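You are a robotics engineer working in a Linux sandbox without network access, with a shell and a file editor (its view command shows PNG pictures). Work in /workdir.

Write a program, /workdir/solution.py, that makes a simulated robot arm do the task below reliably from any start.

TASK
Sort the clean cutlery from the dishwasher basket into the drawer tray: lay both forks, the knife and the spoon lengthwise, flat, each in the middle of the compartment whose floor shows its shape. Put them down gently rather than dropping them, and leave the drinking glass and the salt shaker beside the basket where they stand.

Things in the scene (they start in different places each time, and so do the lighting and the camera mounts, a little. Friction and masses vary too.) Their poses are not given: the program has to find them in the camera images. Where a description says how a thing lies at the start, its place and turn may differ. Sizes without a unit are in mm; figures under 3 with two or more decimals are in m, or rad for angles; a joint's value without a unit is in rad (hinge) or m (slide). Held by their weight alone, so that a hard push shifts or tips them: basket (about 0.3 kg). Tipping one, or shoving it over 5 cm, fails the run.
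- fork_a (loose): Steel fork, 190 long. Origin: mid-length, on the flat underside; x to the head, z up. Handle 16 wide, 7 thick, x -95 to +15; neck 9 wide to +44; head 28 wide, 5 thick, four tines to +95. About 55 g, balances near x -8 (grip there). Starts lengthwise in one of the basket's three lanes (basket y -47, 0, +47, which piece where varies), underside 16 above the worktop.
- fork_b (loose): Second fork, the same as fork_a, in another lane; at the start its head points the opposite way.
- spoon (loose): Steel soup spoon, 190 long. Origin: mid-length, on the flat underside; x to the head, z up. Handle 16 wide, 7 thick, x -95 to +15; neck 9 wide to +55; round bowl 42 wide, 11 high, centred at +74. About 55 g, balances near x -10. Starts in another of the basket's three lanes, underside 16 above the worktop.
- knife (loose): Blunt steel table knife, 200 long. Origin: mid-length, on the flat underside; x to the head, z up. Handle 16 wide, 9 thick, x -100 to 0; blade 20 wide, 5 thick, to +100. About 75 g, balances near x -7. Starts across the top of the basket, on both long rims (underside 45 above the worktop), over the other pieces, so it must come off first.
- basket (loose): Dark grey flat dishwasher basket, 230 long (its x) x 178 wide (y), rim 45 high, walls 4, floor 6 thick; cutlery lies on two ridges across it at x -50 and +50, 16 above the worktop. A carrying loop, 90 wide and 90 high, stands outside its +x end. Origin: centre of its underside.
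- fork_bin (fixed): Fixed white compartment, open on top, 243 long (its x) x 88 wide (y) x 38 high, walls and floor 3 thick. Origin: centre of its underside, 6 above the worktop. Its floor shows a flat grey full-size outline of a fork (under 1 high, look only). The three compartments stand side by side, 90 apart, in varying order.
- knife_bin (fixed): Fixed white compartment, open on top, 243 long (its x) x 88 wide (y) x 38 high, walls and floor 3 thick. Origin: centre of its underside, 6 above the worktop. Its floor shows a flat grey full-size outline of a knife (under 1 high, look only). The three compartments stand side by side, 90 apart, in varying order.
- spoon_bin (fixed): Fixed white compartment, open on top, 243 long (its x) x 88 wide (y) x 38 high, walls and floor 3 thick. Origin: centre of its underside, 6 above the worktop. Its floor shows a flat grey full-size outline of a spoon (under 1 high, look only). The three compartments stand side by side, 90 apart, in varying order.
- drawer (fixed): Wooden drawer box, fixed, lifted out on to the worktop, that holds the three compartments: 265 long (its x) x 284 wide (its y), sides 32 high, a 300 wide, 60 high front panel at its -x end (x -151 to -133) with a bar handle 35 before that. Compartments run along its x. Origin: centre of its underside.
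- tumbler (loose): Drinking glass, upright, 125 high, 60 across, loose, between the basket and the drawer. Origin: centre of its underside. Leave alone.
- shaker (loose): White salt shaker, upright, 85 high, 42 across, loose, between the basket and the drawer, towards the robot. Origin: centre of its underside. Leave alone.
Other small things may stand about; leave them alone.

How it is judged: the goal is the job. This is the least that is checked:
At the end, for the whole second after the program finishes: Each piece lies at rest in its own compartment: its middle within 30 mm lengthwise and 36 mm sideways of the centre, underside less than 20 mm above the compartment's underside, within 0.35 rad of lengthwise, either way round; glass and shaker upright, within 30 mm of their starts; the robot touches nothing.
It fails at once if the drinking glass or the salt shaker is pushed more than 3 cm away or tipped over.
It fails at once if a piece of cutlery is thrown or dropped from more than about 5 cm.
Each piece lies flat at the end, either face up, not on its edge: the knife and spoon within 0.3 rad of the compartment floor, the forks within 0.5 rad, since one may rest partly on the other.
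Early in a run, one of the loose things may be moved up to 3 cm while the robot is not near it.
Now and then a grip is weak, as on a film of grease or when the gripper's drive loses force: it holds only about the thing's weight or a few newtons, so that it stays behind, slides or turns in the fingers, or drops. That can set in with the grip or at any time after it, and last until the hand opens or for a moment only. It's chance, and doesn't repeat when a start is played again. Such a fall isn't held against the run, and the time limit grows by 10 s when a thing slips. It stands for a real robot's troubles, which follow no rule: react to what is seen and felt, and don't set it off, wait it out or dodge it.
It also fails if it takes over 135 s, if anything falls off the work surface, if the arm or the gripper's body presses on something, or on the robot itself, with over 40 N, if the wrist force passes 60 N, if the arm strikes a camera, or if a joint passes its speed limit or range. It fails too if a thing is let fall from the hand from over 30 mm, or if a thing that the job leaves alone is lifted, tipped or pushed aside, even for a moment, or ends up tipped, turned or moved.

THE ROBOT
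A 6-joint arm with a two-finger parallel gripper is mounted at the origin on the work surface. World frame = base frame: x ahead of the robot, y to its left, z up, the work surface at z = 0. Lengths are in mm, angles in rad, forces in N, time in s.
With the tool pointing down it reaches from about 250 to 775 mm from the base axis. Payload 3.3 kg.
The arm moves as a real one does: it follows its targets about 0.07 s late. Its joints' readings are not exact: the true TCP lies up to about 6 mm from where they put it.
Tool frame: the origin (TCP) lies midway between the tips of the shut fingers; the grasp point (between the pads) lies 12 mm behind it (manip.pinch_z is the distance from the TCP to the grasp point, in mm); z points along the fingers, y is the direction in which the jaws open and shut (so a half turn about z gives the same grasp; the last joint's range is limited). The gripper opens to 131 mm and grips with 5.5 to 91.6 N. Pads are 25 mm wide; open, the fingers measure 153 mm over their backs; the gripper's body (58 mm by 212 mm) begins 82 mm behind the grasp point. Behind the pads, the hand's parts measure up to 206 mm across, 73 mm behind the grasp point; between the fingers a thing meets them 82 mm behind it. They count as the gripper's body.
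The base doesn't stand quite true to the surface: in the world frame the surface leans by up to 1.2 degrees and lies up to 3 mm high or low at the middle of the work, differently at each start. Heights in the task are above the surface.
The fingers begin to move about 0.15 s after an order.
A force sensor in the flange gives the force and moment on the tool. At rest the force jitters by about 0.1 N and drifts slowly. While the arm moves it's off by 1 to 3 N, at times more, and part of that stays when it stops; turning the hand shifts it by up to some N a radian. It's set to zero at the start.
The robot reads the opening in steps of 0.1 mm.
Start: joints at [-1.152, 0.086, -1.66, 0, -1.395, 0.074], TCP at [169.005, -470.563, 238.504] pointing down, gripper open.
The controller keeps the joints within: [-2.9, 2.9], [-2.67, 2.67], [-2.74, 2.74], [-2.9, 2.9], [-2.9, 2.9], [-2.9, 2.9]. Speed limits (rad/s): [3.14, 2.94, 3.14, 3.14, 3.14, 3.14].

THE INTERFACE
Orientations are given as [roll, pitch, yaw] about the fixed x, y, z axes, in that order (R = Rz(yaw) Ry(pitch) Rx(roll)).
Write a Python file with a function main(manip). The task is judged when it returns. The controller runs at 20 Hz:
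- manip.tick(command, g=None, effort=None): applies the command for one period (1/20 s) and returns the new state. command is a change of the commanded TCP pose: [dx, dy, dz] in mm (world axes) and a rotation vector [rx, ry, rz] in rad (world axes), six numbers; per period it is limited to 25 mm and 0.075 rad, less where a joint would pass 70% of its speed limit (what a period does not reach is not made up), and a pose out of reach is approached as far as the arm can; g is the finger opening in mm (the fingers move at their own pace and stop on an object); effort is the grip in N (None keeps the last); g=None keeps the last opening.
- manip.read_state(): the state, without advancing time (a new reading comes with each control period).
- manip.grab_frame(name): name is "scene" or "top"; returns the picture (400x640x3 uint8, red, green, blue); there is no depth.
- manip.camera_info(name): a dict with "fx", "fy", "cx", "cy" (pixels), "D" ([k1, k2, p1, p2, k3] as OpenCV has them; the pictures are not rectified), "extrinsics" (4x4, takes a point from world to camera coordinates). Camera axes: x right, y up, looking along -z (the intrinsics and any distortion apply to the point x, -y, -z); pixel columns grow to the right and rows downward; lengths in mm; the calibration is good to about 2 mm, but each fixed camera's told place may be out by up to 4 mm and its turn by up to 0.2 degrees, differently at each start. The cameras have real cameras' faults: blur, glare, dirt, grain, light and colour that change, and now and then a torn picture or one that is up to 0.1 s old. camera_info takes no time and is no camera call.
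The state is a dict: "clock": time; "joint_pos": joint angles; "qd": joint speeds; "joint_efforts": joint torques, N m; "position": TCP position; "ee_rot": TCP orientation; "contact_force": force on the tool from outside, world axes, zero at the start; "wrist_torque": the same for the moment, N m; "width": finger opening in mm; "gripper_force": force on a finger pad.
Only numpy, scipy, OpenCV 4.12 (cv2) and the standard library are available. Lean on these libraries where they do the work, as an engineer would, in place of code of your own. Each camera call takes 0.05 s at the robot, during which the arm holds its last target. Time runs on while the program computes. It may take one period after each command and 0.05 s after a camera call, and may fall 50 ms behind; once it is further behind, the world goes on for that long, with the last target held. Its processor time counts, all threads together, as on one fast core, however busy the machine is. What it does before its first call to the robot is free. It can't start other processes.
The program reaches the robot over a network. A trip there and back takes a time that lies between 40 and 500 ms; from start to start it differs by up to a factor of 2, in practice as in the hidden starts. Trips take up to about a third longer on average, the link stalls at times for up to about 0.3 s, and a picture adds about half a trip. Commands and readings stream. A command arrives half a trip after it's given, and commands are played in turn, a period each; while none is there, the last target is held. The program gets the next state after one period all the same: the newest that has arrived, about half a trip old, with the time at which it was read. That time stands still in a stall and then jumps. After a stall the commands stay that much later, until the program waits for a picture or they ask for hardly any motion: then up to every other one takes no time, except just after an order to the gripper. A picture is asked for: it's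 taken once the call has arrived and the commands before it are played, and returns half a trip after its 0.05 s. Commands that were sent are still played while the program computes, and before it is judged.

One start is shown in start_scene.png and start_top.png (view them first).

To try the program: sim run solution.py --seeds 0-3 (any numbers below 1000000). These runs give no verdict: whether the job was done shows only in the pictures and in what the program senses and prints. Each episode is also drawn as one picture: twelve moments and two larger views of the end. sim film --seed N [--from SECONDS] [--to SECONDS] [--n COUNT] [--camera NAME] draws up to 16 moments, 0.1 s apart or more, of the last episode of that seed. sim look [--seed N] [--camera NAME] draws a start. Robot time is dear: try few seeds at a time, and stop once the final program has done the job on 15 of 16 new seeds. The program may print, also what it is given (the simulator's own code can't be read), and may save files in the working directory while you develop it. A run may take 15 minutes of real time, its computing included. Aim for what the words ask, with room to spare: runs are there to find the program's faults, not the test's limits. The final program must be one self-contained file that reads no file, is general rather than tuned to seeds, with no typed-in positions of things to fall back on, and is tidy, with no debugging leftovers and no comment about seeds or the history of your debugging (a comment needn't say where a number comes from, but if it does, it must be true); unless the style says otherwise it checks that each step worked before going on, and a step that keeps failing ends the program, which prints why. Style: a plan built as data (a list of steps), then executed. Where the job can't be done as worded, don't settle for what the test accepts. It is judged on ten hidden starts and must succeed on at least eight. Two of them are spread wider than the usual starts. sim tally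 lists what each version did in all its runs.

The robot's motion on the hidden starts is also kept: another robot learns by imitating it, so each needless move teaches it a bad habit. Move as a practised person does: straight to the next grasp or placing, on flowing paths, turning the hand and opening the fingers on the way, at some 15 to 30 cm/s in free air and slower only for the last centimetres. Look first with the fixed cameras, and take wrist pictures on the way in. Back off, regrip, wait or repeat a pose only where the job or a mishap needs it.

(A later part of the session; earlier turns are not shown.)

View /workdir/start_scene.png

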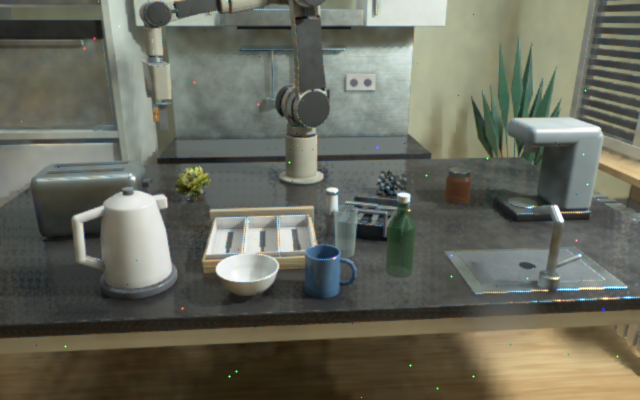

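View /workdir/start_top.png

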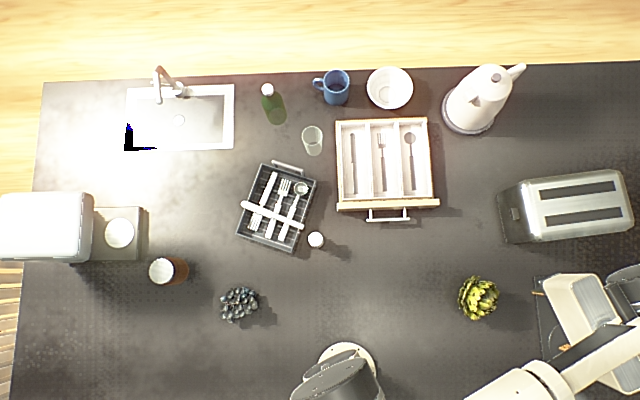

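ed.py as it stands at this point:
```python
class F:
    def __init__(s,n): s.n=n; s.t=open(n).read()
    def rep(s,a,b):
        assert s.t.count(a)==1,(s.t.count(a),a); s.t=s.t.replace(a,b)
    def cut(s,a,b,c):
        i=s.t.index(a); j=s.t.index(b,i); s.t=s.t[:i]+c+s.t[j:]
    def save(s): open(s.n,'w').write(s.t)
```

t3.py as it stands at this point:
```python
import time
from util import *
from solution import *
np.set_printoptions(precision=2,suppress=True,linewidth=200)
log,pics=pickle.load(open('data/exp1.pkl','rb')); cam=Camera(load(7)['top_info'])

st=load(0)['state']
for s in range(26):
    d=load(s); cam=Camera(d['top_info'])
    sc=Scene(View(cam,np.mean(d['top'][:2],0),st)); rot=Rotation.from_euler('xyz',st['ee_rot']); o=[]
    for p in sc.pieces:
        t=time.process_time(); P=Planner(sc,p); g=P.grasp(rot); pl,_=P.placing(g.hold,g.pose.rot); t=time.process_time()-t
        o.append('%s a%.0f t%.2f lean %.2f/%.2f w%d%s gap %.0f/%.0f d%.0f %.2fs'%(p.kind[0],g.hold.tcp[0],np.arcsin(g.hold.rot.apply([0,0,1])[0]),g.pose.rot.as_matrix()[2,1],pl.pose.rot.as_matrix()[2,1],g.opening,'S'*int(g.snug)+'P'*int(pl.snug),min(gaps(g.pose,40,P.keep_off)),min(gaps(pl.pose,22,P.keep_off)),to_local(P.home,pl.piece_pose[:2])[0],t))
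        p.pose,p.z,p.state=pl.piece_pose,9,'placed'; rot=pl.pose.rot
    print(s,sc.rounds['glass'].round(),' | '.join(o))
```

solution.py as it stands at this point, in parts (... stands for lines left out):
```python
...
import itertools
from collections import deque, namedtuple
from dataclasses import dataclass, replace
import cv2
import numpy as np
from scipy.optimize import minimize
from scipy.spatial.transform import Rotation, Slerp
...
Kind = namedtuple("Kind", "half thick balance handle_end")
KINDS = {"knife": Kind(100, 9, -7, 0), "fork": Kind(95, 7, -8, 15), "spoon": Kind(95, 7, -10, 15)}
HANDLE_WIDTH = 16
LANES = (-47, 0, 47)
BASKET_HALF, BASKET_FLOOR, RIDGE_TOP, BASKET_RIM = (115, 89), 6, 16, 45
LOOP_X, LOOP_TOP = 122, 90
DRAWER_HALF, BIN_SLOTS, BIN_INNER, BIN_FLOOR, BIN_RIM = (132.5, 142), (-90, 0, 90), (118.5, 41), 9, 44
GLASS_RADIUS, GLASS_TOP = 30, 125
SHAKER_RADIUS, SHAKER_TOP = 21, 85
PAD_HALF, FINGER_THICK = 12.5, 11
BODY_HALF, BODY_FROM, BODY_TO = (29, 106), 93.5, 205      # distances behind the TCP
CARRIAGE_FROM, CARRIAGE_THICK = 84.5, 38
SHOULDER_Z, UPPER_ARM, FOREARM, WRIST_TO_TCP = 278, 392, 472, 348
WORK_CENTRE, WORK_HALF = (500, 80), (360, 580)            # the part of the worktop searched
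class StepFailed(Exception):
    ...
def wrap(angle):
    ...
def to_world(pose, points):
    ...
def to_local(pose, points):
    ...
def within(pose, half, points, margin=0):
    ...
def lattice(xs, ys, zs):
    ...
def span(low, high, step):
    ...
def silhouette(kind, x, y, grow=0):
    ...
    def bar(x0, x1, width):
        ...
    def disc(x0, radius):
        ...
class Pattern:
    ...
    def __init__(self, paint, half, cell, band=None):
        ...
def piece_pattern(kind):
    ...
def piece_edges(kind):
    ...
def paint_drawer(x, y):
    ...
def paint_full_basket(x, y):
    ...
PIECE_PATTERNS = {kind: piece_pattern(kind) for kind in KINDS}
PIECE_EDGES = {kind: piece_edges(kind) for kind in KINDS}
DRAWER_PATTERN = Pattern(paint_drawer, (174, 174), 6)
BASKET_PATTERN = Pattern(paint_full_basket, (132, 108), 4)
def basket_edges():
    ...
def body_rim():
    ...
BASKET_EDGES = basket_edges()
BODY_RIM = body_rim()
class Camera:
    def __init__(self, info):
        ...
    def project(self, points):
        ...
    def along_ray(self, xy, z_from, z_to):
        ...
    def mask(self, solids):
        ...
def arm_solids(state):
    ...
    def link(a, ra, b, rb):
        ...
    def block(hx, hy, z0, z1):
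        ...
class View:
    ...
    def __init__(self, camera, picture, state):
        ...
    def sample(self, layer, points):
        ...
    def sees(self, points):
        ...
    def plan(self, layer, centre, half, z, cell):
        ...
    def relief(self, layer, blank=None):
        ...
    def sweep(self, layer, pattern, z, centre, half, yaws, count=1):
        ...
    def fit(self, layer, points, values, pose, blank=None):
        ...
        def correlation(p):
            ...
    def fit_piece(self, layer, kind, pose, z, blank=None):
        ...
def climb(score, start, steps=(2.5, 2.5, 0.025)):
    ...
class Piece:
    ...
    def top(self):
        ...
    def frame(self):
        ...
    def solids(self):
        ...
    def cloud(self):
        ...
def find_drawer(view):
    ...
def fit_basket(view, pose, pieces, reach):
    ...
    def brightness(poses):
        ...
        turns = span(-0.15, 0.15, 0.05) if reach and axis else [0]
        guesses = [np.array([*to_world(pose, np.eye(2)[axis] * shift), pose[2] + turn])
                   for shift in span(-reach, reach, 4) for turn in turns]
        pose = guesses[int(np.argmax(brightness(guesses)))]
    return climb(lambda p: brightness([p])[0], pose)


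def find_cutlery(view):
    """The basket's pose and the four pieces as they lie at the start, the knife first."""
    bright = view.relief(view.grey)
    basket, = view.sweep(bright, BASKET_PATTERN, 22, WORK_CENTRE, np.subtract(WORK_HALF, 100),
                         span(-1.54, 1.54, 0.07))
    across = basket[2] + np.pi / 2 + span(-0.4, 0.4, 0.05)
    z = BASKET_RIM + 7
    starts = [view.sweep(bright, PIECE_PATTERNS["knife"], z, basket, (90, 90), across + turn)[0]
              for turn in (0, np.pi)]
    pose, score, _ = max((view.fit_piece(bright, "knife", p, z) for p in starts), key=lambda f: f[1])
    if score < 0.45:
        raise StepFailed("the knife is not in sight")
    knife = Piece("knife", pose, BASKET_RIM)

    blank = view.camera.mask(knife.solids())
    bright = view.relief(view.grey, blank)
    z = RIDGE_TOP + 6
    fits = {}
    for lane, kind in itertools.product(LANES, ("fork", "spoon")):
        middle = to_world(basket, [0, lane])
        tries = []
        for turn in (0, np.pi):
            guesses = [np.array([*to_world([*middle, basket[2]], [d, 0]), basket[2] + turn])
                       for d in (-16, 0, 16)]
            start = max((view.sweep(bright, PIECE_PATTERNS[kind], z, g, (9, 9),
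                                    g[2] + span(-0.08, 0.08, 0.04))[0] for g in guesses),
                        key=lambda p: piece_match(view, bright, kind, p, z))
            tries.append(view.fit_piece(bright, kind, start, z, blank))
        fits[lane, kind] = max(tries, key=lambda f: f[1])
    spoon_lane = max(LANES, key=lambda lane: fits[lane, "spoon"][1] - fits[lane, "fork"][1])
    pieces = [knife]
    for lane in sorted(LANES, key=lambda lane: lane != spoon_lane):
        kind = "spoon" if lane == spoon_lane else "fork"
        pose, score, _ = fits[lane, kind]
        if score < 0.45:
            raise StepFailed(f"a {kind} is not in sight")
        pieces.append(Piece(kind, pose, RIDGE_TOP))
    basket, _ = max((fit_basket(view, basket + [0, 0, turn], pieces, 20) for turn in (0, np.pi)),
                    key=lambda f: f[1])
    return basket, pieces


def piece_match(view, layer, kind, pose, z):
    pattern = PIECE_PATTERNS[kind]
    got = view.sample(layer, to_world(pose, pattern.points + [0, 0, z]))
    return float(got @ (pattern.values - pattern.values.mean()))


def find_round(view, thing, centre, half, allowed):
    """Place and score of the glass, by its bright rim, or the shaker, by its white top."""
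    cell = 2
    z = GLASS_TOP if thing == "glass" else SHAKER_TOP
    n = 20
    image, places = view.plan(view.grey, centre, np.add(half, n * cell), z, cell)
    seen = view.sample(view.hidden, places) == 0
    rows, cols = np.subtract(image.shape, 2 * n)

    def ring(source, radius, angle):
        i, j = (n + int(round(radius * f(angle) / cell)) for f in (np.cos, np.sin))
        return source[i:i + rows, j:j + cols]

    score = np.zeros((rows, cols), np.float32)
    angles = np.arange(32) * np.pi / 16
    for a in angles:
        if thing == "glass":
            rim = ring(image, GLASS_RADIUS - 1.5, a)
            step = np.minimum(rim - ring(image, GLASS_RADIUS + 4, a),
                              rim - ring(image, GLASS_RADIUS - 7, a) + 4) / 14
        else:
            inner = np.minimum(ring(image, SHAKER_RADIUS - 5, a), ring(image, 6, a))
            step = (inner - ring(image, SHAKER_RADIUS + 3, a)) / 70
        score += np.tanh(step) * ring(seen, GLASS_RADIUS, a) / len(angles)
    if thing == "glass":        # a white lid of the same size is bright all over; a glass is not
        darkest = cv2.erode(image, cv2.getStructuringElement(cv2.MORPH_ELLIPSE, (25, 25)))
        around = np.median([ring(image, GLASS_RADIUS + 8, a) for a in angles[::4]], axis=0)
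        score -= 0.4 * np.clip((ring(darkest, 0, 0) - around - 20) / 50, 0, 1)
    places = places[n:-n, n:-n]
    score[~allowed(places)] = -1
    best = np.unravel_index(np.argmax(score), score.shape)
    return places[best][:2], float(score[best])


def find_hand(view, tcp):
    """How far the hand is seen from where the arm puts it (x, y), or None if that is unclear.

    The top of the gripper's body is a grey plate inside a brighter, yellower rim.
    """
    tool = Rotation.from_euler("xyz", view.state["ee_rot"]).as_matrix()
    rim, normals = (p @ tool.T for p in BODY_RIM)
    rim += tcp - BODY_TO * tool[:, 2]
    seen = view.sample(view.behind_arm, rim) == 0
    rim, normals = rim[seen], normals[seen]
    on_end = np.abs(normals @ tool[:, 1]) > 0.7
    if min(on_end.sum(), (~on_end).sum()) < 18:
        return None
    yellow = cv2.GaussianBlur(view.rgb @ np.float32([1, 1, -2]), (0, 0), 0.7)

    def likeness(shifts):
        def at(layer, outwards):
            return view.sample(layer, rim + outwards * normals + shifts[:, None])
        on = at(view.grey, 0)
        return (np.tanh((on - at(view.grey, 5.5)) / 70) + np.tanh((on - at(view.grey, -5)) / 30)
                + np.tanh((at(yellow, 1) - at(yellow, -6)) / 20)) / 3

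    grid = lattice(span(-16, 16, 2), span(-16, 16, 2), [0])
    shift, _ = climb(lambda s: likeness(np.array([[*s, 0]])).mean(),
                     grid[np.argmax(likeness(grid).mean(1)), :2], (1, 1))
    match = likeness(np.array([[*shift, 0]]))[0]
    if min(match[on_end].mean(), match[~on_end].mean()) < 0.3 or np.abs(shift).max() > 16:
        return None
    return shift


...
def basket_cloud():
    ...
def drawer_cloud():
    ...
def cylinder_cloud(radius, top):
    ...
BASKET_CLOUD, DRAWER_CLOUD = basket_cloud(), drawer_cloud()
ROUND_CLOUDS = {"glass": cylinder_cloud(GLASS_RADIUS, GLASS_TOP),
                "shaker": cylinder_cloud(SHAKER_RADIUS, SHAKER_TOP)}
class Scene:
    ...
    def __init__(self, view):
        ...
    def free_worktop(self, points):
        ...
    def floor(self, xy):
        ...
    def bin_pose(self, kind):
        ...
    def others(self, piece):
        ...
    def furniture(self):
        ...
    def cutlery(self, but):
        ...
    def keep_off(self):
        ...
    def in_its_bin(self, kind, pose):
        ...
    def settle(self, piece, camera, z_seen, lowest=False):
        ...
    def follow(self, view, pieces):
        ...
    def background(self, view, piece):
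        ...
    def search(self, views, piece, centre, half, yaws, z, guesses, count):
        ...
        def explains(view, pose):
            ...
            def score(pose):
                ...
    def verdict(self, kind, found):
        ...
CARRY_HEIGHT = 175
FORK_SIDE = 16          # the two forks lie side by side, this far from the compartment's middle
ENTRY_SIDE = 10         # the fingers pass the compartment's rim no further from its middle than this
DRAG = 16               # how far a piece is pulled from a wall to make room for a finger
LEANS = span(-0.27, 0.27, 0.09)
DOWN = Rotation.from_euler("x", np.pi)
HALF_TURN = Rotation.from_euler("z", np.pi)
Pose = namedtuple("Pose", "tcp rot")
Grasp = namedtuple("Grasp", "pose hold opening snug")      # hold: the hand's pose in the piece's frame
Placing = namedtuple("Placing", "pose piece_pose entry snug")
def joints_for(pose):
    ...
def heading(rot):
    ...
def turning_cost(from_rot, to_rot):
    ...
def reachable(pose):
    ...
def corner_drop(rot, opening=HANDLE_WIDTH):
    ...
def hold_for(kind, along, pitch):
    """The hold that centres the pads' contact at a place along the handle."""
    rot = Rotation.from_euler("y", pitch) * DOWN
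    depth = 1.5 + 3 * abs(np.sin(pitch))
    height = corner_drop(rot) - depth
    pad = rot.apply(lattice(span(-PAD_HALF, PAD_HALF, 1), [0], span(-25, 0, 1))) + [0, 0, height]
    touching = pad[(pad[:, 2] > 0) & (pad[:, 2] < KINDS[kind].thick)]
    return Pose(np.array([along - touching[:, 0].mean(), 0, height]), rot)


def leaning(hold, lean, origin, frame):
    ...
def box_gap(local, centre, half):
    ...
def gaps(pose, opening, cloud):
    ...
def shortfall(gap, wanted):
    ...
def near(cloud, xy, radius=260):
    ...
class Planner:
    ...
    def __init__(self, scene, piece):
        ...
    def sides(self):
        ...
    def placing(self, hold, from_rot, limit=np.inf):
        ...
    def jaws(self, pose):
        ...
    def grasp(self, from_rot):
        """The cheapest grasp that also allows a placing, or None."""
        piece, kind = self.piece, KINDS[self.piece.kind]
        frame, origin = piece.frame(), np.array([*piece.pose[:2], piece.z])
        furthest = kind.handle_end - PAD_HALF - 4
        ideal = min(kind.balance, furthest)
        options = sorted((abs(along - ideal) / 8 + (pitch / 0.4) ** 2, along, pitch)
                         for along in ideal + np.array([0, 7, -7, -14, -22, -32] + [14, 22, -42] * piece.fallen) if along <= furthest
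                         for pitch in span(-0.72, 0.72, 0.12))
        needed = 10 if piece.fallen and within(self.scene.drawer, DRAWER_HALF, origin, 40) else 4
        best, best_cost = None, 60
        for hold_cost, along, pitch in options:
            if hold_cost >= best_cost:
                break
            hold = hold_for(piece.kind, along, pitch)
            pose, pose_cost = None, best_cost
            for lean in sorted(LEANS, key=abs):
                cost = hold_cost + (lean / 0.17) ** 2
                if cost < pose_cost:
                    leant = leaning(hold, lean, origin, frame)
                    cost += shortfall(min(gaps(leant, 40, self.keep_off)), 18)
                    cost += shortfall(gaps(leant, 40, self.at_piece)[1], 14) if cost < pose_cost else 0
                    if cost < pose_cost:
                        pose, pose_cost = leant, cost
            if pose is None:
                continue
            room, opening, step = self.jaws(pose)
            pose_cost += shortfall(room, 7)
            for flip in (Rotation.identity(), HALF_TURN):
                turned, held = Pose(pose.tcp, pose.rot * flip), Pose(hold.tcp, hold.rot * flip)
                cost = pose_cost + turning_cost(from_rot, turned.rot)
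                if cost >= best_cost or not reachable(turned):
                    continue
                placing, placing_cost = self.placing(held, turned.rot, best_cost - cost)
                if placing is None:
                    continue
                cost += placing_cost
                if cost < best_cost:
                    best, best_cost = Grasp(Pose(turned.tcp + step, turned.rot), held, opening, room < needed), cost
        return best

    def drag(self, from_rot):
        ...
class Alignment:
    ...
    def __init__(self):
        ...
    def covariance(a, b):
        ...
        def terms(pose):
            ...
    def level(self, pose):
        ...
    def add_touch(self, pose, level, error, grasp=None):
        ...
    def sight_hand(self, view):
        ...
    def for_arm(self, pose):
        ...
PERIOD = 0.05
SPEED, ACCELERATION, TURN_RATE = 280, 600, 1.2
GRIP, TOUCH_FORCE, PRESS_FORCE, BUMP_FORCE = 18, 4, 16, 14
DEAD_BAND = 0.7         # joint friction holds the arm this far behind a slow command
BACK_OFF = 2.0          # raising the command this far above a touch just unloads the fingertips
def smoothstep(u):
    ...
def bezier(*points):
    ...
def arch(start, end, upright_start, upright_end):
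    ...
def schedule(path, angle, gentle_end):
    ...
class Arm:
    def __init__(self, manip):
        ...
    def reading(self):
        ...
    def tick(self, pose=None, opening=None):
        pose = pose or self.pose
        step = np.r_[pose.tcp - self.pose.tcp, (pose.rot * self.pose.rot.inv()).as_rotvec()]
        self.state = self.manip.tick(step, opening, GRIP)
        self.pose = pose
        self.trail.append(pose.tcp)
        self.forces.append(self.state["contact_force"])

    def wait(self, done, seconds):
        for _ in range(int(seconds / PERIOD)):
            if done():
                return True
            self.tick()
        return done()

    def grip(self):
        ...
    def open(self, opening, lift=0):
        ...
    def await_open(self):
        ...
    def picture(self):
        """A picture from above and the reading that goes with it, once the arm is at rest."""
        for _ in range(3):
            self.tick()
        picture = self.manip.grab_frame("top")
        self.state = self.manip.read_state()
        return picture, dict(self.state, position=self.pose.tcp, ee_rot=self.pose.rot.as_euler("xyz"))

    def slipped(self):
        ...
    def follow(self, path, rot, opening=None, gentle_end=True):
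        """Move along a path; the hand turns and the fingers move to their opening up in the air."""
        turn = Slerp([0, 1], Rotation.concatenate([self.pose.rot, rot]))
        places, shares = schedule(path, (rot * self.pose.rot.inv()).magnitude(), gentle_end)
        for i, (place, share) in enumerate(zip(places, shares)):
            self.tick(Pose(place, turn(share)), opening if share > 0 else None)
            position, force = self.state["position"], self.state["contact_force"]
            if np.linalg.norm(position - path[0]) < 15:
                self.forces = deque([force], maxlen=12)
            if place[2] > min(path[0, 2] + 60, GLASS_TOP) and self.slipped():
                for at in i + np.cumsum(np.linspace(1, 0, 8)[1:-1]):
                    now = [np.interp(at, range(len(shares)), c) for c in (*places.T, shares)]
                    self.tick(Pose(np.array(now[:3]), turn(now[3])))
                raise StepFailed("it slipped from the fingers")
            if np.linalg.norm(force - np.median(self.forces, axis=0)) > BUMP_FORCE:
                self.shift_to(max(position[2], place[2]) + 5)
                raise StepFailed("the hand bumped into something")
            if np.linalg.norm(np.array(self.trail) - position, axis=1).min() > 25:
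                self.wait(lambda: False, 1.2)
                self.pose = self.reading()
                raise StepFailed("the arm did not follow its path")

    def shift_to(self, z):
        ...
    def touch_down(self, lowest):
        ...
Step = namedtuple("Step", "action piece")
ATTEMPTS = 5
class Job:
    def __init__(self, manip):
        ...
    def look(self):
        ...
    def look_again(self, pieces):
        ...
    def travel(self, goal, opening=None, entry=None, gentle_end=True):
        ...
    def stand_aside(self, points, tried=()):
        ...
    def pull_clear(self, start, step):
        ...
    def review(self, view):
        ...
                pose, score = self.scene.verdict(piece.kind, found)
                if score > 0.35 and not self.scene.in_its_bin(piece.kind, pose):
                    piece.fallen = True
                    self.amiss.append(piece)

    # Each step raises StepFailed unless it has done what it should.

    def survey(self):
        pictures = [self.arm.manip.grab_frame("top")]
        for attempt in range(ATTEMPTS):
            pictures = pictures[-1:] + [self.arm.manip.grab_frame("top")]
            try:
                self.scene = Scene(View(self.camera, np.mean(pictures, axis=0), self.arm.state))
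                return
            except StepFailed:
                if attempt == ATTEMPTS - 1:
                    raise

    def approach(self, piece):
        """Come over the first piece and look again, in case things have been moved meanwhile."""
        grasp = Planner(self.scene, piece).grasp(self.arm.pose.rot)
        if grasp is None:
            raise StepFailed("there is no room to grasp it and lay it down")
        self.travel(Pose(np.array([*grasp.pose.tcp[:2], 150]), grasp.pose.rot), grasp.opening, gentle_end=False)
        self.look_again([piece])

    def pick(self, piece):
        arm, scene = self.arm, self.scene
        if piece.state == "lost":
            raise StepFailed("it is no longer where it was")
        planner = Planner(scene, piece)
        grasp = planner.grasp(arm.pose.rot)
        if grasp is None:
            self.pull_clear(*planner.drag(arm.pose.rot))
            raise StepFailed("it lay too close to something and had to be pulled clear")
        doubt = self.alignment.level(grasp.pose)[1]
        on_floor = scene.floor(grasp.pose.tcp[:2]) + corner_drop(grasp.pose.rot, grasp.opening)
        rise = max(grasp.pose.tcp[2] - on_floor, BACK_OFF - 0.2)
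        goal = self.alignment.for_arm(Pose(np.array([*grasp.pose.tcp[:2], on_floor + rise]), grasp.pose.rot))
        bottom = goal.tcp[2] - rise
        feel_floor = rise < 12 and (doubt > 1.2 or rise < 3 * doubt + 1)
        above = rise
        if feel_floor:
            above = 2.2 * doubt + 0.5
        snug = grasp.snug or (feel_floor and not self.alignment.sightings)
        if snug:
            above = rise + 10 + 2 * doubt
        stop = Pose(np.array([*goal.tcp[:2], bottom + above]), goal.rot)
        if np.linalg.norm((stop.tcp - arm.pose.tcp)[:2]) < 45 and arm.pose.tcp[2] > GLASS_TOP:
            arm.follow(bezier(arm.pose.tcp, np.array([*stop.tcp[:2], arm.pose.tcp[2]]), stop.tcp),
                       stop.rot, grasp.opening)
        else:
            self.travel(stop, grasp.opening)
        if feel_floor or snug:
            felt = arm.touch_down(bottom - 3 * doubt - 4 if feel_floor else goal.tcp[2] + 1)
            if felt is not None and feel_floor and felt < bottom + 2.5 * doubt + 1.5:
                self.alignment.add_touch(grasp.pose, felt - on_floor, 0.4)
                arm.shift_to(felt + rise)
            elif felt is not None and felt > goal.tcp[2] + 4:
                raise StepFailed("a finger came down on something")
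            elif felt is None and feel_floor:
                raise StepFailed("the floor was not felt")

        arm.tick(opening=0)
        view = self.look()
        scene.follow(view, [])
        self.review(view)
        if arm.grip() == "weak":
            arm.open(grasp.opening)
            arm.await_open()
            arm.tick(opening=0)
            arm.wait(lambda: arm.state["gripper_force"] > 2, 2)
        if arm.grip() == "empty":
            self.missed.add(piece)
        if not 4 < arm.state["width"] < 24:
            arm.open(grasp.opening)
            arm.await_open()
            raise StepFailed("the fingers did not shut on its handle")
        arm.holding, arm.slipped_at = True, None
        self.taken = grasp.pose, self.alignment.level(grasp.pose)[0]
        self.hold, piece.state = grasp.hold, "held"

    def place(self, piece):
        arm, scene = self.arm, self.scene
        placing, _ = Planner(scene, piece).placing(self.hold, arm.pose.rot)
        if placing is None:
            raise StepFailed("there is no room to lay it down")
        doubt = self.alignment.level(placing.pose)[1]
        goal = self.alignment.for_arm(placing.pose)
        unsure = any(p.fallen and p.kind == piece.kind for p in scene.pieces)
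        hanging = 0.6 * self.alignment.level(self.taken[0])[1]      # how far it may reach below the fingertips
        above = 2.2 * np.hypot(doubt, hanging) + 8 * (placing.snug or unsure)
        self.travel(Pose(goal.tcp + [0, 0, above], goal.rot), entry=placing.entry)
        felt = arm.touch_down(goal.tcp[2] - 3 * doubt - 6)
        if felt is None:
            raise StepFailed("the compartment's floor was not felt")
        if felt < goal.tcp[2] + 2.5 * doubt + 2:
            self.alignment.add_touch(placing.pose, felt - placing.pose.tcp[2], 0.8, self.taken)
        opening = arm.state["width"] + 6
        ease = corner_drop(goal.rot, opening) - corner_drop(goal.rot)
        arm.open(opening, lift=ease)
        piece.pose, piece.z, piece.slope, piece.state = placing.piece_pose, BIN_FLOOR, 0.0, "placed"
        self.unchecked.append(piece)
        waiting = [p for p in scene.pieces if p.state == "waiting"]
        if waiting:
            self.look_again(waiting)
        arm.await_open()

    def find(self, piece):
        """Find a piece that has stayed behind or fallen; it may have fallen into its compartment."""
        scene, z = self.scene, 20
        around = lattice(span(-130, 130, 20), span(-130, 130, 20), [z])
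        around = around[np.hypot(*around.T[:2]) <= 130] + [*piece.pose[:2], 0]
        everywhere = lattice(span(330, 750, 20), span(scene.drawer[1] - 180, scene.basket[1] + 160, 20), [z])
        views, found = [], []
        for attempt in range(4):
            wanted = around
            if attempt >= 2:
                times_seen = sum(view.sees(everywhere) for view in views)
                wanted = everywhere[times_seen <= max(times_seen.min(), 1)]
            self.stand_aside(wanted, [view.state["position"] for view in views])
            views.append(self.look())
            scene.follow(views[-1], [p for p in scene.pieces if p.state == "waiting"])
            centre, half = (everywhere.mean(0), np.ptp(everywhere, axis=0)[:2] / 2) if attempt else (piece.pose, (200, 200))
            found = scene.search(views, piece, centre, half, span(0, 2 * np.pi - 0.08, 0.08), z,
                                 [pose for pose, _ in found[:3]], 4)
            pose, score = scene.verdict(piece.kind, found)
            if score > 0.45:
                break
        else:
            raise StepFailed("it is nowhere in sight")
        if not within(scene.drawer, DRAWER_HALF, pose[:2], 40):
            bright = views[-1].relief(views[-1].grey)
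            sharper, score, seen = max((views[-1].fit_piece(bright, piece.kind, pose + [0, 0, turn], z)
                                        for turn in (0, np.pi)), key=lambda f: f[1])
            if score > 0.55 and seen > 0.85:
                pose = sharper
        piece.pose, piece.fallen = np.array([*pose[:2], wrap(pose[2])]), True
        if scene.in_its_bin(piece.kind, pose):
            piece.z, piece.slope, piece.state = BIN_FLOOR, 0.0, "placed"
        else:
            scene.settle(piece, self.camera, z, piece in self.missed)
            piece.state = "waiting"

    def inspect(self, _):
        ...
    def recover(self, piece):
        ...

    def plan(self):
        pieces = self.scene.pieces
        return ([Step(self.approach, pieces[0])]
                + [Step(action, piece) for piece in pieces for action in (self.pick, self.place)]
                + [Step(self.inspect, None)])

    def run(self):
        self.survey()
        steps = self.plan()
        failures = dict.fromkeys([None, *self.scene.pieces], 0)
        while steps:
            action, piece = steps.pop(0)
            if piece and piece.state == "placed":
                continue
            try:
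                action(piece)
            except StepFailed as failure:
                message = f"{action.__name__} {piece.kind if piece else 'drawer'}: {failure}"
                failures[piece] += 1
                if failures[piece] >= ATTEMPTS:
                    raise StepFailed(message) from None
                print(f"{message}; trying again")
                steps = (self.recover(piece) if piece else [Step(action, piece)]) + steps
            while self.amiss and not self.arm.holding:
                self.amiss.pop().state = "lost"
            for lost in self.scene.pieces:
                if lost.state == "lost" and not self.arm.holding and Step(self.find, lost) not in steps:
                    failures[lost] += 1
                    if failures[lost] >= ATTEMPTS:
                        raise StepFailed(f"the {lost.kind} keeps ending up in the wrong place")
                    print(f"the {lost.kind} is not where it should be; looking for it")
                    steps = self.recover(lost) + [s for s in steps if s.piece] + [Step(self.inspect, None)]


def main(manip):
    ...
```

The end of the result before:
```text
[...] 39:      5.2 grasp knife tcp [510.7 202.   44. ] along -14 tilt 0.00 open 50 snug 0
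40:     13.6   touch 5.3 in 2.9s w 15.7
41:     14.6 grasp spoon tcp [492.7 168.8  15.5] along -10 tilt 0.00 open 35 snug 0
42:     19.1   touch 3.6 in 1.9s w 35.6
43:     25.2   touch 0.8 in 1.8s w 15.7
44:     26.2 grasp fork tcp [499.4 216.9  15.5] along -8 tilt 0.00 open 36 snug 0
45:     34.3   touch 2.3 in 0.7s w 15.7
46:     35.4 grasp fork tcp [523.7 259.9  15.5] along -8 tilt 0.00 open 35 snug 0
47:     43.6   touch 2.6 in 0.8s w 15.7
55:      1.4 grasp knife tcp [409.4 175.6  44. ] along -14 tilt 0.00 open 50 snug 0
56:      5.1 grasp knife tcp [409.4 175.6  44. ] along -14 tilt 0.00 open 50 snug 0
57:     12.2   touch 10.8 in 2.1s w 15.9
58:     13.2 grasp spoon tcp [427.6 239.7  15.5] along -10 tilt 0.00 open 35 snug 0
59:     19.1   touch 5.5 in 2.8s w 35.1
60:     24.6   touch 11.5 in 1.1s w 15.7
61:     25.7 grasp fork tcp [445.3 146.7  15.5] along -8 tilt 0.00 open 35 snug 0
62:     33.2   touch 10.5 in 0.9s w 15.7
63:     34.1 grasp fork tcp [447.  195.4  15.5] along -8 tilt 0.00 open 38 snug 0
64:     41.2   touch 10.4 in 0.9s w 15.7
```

```bash
cd /workdir && cat > e31.py <<'E'
from ed import F
f=F('part1.py')
f.cut('def find_round','def find_hand','''def find_round(view, thing, centre, half, allowed):
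    """Place and score of the glass, by its bright rim, or the shaker, by its white top."""
    cell, n = 2, 20
    z = GLASS_TOP if thing == "glass" else SHAKER_TOP
    image, places = view.plan(view.grey, centre, np.add(half, n * cell), z, cell)
    seen = view.sample(view.hidden, places) == 0
    rows, cols = np.subtract(image.shape, 2 * n)
    angles = np.arange(32) * np.pi / 16

    def ring(source, radius, angle):
        i, j = (n + int(round(radius * f(angle) / cell)) for f in (np.cos, np.sin))
        return source[i:i + rows, j:j + cols]

    score = np.zeros((rows, cols), np.float32)
    if thing == "glass":
        around = np.median([ring(image, GLASS_RADIUS + 8, a) for a in angles[::4]], axis=0)
        contrast = 14 * np.clip((255 - around) / 150, 0.35, 1)      # glare washes the rim out
        darkest = cv2.erode(image, cv2.getStructuringElement(cv2.MORPH_ELLIPSE, (25, 25)))
        score -= 0.4 * np.clip((ring(darkest, 0, 0) - around - 20) / 50, 0, 1)      # a lid, not a glass
    for a in angles:
        if thing == "glass":
            rim = ring(image, GLASS_RADIUS - 1.5, a)
            step = np.minimum(rim - ring(image, GLASS_RADIUS + 4, a),
                              rim - ring(image, GLASS_RADIUS - 7, a) + 4) / contrast
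        else:
            inner = np.minimum(ring(image, SHAKER_RADIUS - 5, a), ring(image, 6, a))
            step = (inner - ring(image, SHAKER_RADIUS + 3, a)) / 70
        score += np.tanh(step) * ring(seen, GLASS_RADIUS, a) / len(angles)
    places = places[n:-n, n:-n]
    score[~allowed(places)] = -1
    best = np.unravel_index(np.argmax(score), score.shape)
    return places[best][:2], float(score[best])


''')
f.save()
f=F('part2.py')
f.rep('depth = 1.5 + 3 * abs(np.sin(pitch))','depth = 2 + abs(np.sin(pitch))')
f.save()
E
python3 e31.py; cat part1.py part2.py > solution.py;  python3 t15.py > o15.txt; awk '{for(i=1;i<=NF;i++) if($i=="glass") printf "%s:%s  ", $1,$(i+1)}' o15.txt; grep -E "^(116|12) |FAIL" o15.txt
```

```text
0:0.72/0.25  1:0.98/0.35  2:0.70/0.25  3:0.80/0.23  4:0.77/0.21  5:0.98/0.36  6:0.61/0.33  7:0.82/0.33  8:0.75/0.28  9:0.93/0.31  10:0.67/0.36  11:0.73/0.32  12:0.89/0.48  13:0.75/0.23  14:0.89/0.29  15:0.91/0.26  16:0.90/0.32  17:0.69/0.32  18:0.98/0.27  19:0.68/0.24  20:0.78/0.36  21:0.86/0.33  22:0.58/0.34  23:0.59/0.28  24:0.82/0.38  25:0.85/0.30  100:0.64/0.36  101:0.78/0.37  102:0.71/0.29  103:0.89/0.28  104:0.80/0.30  105:0.85/0.26  106:0.81/0.30  107:0.60/0.28  108:0.88/0.29  109:0.89/0.24  110:0.81/0.31  111:0.58/0.30  112:0.63/0.25  113:0.77/0.29  114:0.77/0.25  115:0.70/0.39  116:0.62/0.38  117:0.84/0.25  118:0.79/0.29  119:0.83/0.25  120:0.81/0.34  121:0.66/0.22  122:0.73/0.32  123:0.83/0.32  124:0.82/0.29  125:0.79/0.22  126:0.69/0.31  127:0.81/0.32  128:0.68/0.34  129:0.63/0.33  130:0.44/0.22  131:0.81/0.23  132:0.79/0.36  133:0.48/0.23  134:0.78/0.30  135:0.94/0.26  136:0.86/0.32  137:0.94/0.27  138:0.51/0.32  139:0.51/0.31  140:0.87/0.27  141:0.83/0.26  142:0.80/0.26  143:0.71/0.29  144:0.80/0.29  145:0.82/0.24  146:0.86/0.28  147:0.73/0.31  148:0.77/0.35  149:0.83/0.25  150:0.80/0.30  151:0.57/0.28  152:0.93/0.28  153:0.83/0.29  154:0.73/0.34  155:0.88/0.27  156:0.70/0.30  157:0.67/0.32  158:0.81/0.34  159:0.54/0.28  12  [476.3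  407.5    0.29] [ 492.61 -129.8    -0.11] glass 0.89/0.48 [742. 477.] shaker 0.97/0.40 bottle 416 gy -339 shy -269
116  [410.61 433.05   0.56] [460.65 -25.4   -0.07] glass 0.62/0.38 [278. 542.] shaker 0.75/0.30 bottle 272 gy -163 shy -243
```

```bash
cd /workdir && sed -i 's|np.clip((255 - around) / 150, 0.35, 1)|np.clip((255 - around) / 130, 0.65, 1)|' part1.py; cat part1.py part2.py > solution.py;  python3 t15.py > o15.txt; awk '{for(i=1;i<=NF;i++) if($i=="glass") printf "%s:%s  ", $1,$(i+1)}' o15.txt; grep -E "^(116|12) |FAIL" o15.txt; awk 'length>120{print FILENAME": "FNR": "length}' part1.py part2.py; python3 -m pyflakes solution.py
```

```text
0:0.69/0.20  1:0.96/0.32  2:0.70/0.24  3:0.80/0.19  4:0.77/0.21  5:0.97/0.23  6:0.61/0.25  7:0.82/0.21  8:0.75/0.21  9:0.92/0.29  10:0.67/0.22  11:0.71/0.23  12:0.88/0.33  13:0.73/0.22  14:0.86/0.20  15:0.87/0.22  16:0.87/0.20  17:0.69/0.22  18:0.97/0.22  19:0.68/0.24  20:0.78/0.23  21:0.86/0.23  22:0.58/0.22  23:0.59/0.19  24:0.82/0.28  25:0.85/0.23  100:0.64/0.24  101:0.78/0.27  102:0.71/0.21  103:0.88/0.20  104:0.80/0.21  105:0.82/0.18  106:0.81/0.20  107:0.60/0.21  108:0.88/0.21  109:0.87/0.19  110:0.81/0.21  111:0.58/0.22  112:0.63/0.25  113:0.77/0.29  114:0.77/0.25  115:0.70/0.27  116:0.41/0.32  117:0.84/0.25  118:0.77/0.22  119:0.80/0.21  120:0.81/0.25  121:0.66/0.20  122:0.72/0.21  123:0.83/0.26  124:0.82/0.20  125:0.79/0.17  126:0.66/0.21  127:0.76/0.26  128:0.68/0.25  129:0.63/0.22  130:0.44/0.21  131:0.81/0.23  132:0.79/0.26  133:0.48/0.23  134:0.78/0.29  135:0.93/0.18  136:0.86/0.22  137:0.91/0.21  138:0.51/0.23  139:0.51/0.21  140:0.87/0.20  141:0.83/0.23  142:0.80/0.22  143:0.71/0.25  144:0.80/0.28  145:0.80/0.19  146:0.86/0.24  147:0.73/0.21  148:0.77/0.22  149:0.83/0.21  150:0.79/0.21  151:0.57/0.24  152:0.93/0.21  153:0.80/0.22  154:0.73/0.22  155:0.87/0.22  156:0.70/0.27  157:0.65/0.20  158:0.78/0.23  159:0.53/0.23  12  [476.3  407.5    0.29] [ 492.61 -129.8    -0.11] glass 0.88/0.33  shaker 0.97/0.40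 bottle 416 gy -339 shy -269
116  [410.61 433.05   0.56] [460.65 -25.4   -0.07] glass 0.41/0.32  shaker 0.75/0.30 bottle 272 gy -163 shy -243
part2.py: 360: 133
part2.py: 852: 124
```

```bash
cd /workdir && cat > e32.py <<'E'
from ed import F
f=F('part1.py')
i=f.t.index('def piece_match'); j=f.t.index('def find_round'); blk=f.t[i:j]; f.t=f.t[:i]+f.t[j:]
f.rep('def find_cutlery(view):', blk.replace('z):\n','z):\n    """How well a piece matches at a pose, unrefined."""\n',1)+'def find_cutlery(view):')
f.save()
f=F('part2.py')
f.rep('''        options = sorted((abs(along - ideal) / 8 + (pitch / 0.4) ** 2, along, pitch)
                         for along in ideal + np.array([0, 7, -7, -14, -22, -32] + [14, 22, -42] * piece.fallen) if along <= furthest
                         for pitch in span(-0.72, 0.72, 0.12))
''','''        shifts = [0, 7, -7, -14, -22, -32] + ([14, 22, -42] if piece.fallen else [])
        options = sorted((abs(shift) / 8 + (pitch / 0.4) ** 2, ideal + shift, pitch)
                         for shift in shifts if ideal + shift <= furthest
                         for pitch in span(-0.72, 0.72, 0.12))
''')
f.rep('''            centre, half = (everywhere.mean(0), np.ptp(everywhere, axis=0)[:2] / 2) if attempt else (piece.pose, (200, 200))
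''','''            centre, half = piece.pose, (200, 200)
            if attempt:
                centre, half = everywhere.mean(0), np.ptp(everywhere, axis=0)[:2] / 2
''')
f.rep('''                self.wait(lambda: False, 1.2)
''','''                self.stay(1.2)
''')
f.rep('''    def wait(self, done, seconds):
''','''    def stay(self, seconds):
        for _ in range(round(seconds / PERIOD)):
            self.tick()

    def wait(self, done, seconds):
''')
f.rep('''        for _ in range(3):
            self.tick()
        picture''','''        self.stay(0.15)
        picture''')
f.rep('''    def pick(self, piece):
''','''    def pick(self, piece):
        """Grasp a piece, feeling for the floor beside it while its height is in doubt."""
''')
f.rep('''    def place(self, piece):
''','''    def place(self, piece):
        """Carry a piece to its compartment and let go only once the floor is felt."""
''')
f.rep('''    def survey(self):
''','''    def survey(self):
        """Find everything in the top camera's pictures before moving."""
''')
f.rep('''    def run(self):
''','''    def run(self):
        """Carry out the plan, putting recovery steps in front of it when a step fails."""
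''')
f.save()
E
python3 e32.py; cat part1.py part2.py > solution.py; python3 - <<'E'
import re,collections
t=open('/workdir/solution.py').read()
c=collections.Counter(re.findall(r'[A-Za-z_]\w*',t))
for n in set(re.findall(r'def (\w+)',t)+re.findall(r'\b[A-Z][A-Z_]+\b',t)+re.findall(r'self\.(\w+)',t)):
    if c[n]<2: print('once',n)
E
grep -n -i "seed\|debug\|todo\|open(" solution.py; wc -l solution.py; python3 t3.py | tail -4; python3 t12.py | tail -4; cat bins.py; sim run --help
```

```text
once TM_CCOEFF_NORMED
once MORPH_OPEN
once ZYZ
once WARP_INVERSE_MAP
once MORPH_ELLIPSE
once CHAIN_APPROX_NONE
once BORDER_REPLICATE
once RETR_EXTERNAL
once main
1088:    def open(self, opening, lift=0):
1095:    def await_open(self):
1316:            arm.open(grasp.opening)
1317:            arm.await_open()
1323:            arm.open(grasp.opening)
1324:            arm.await_open()
1349:        arm.open(opening, lift=ease)
1355:        arm.await_open()
1453 solution.py
22 [615.  50.] k a-16 t0.00 lean -0.00/-0.00 w50 gap 84/135 d0 0.02s | s a-4 t0.48 lean 0.09/0.00 w34 gap 15/242 d0 0.06s | f a-8 t0.00 lean 0.00/0.00 w36 gap 28/79 d0 0.01s | f a-8 t0.00 lean -0.00/-0.00 w36 gap 73/44 d-0 0.01s
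23 [720. -18.] k a-16 t0.00 lean -0.00/-0.00 w50 gap 139/133 d0 0.02s | s a-10 t0.00 lean 0.00/0.00 w35 gap 64/73 d0 0.01s | f a-8 t0.00 lean -0.00/-0.00 w37 gap 103/152 d-0 0.01s | f a-8 t0.00 lean 0.00/0.00 w36 gap 121/168 d0 0.01s
24 [544. 128.] k a-16 t0.00 lean -0.00/-0.00 w50 gap 139/50 d0 0.03s | s a-10 t0.00 lean 0.00/0.00 w36 gap 100/184 d0 0.01s | f a-8 t0.00 lean 0.00/0.00 w36 gap 72/113 d0 0.01s | f a-8 t0.00 lean -0.00/-0.00 w36 gap 131/92 d-0 0.01s
25 [524. 129.] k a-16 t0.00 lean -0.00/-0.00 w50 gap 129/242 d0 0.02s | s a-10 t0.00 lean 0.00/0.00 w35 gap 122/73 d0 0.01s | f a-8 t0.00 lean -0.00/-0.00 w34 gap 33/171 d0 0.01s | f a-8 t0.00 lean 0.00/0.00 w38 gap 79/135 d-0 0.01s
220 0 [ 7.78 11.09 12.81 15.35 16.56 18.17] 0.7786374129999984
import sys
from rp import *
ims=[]
for a in sys.argv[1:]:
    s,i=map(int,a.split(':')) if ':' in a else (int(a),-1)
    L,sc,at,I=replay(s); v=at(I[i] if i<0 else i); im0=L['pics'][i]['im']
    P=to_world(sc.drawer,lattice(np.arange(140,-140,-.62),np.arange(140,-140,-.62),[14])).reshape(452,452,3)
    im=cv2.remap(im0,v.camera.project(P),None,cv2.INTER_CUBIC); im=np.clip((im-100.)*1.64,0,255).astype('u1')
    for p in sc.pieces:
        if p.state=='placed':
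            for x in (-KINDS[p.kind].half,0,KINDS[p.kind].half):
                q=(140-to_local(sc.drawer,to_world(p.pose,[x,0])))/.62; cv2.circle(im,(int(q[1]),int(q[0])),2,(255,0,0),-1)
    cv2.putText(im,a,(5,16),0,.55,(0,160,0),2); ims.append(im)
while len(ims)%4: ims.append(ims[0]*0)
cv2.imwrite('v.png',np.vstack([np.hstack(ims[i:i+4]) for i in range(0,len(ims),4)])[...,::-1])
usage: sim run [-h] [--seeds SEEDS] [--film] program

positional arguments:
  program

options:
  -h, --help     show this help message and exit
  --seeds SEEDS
  --film
```

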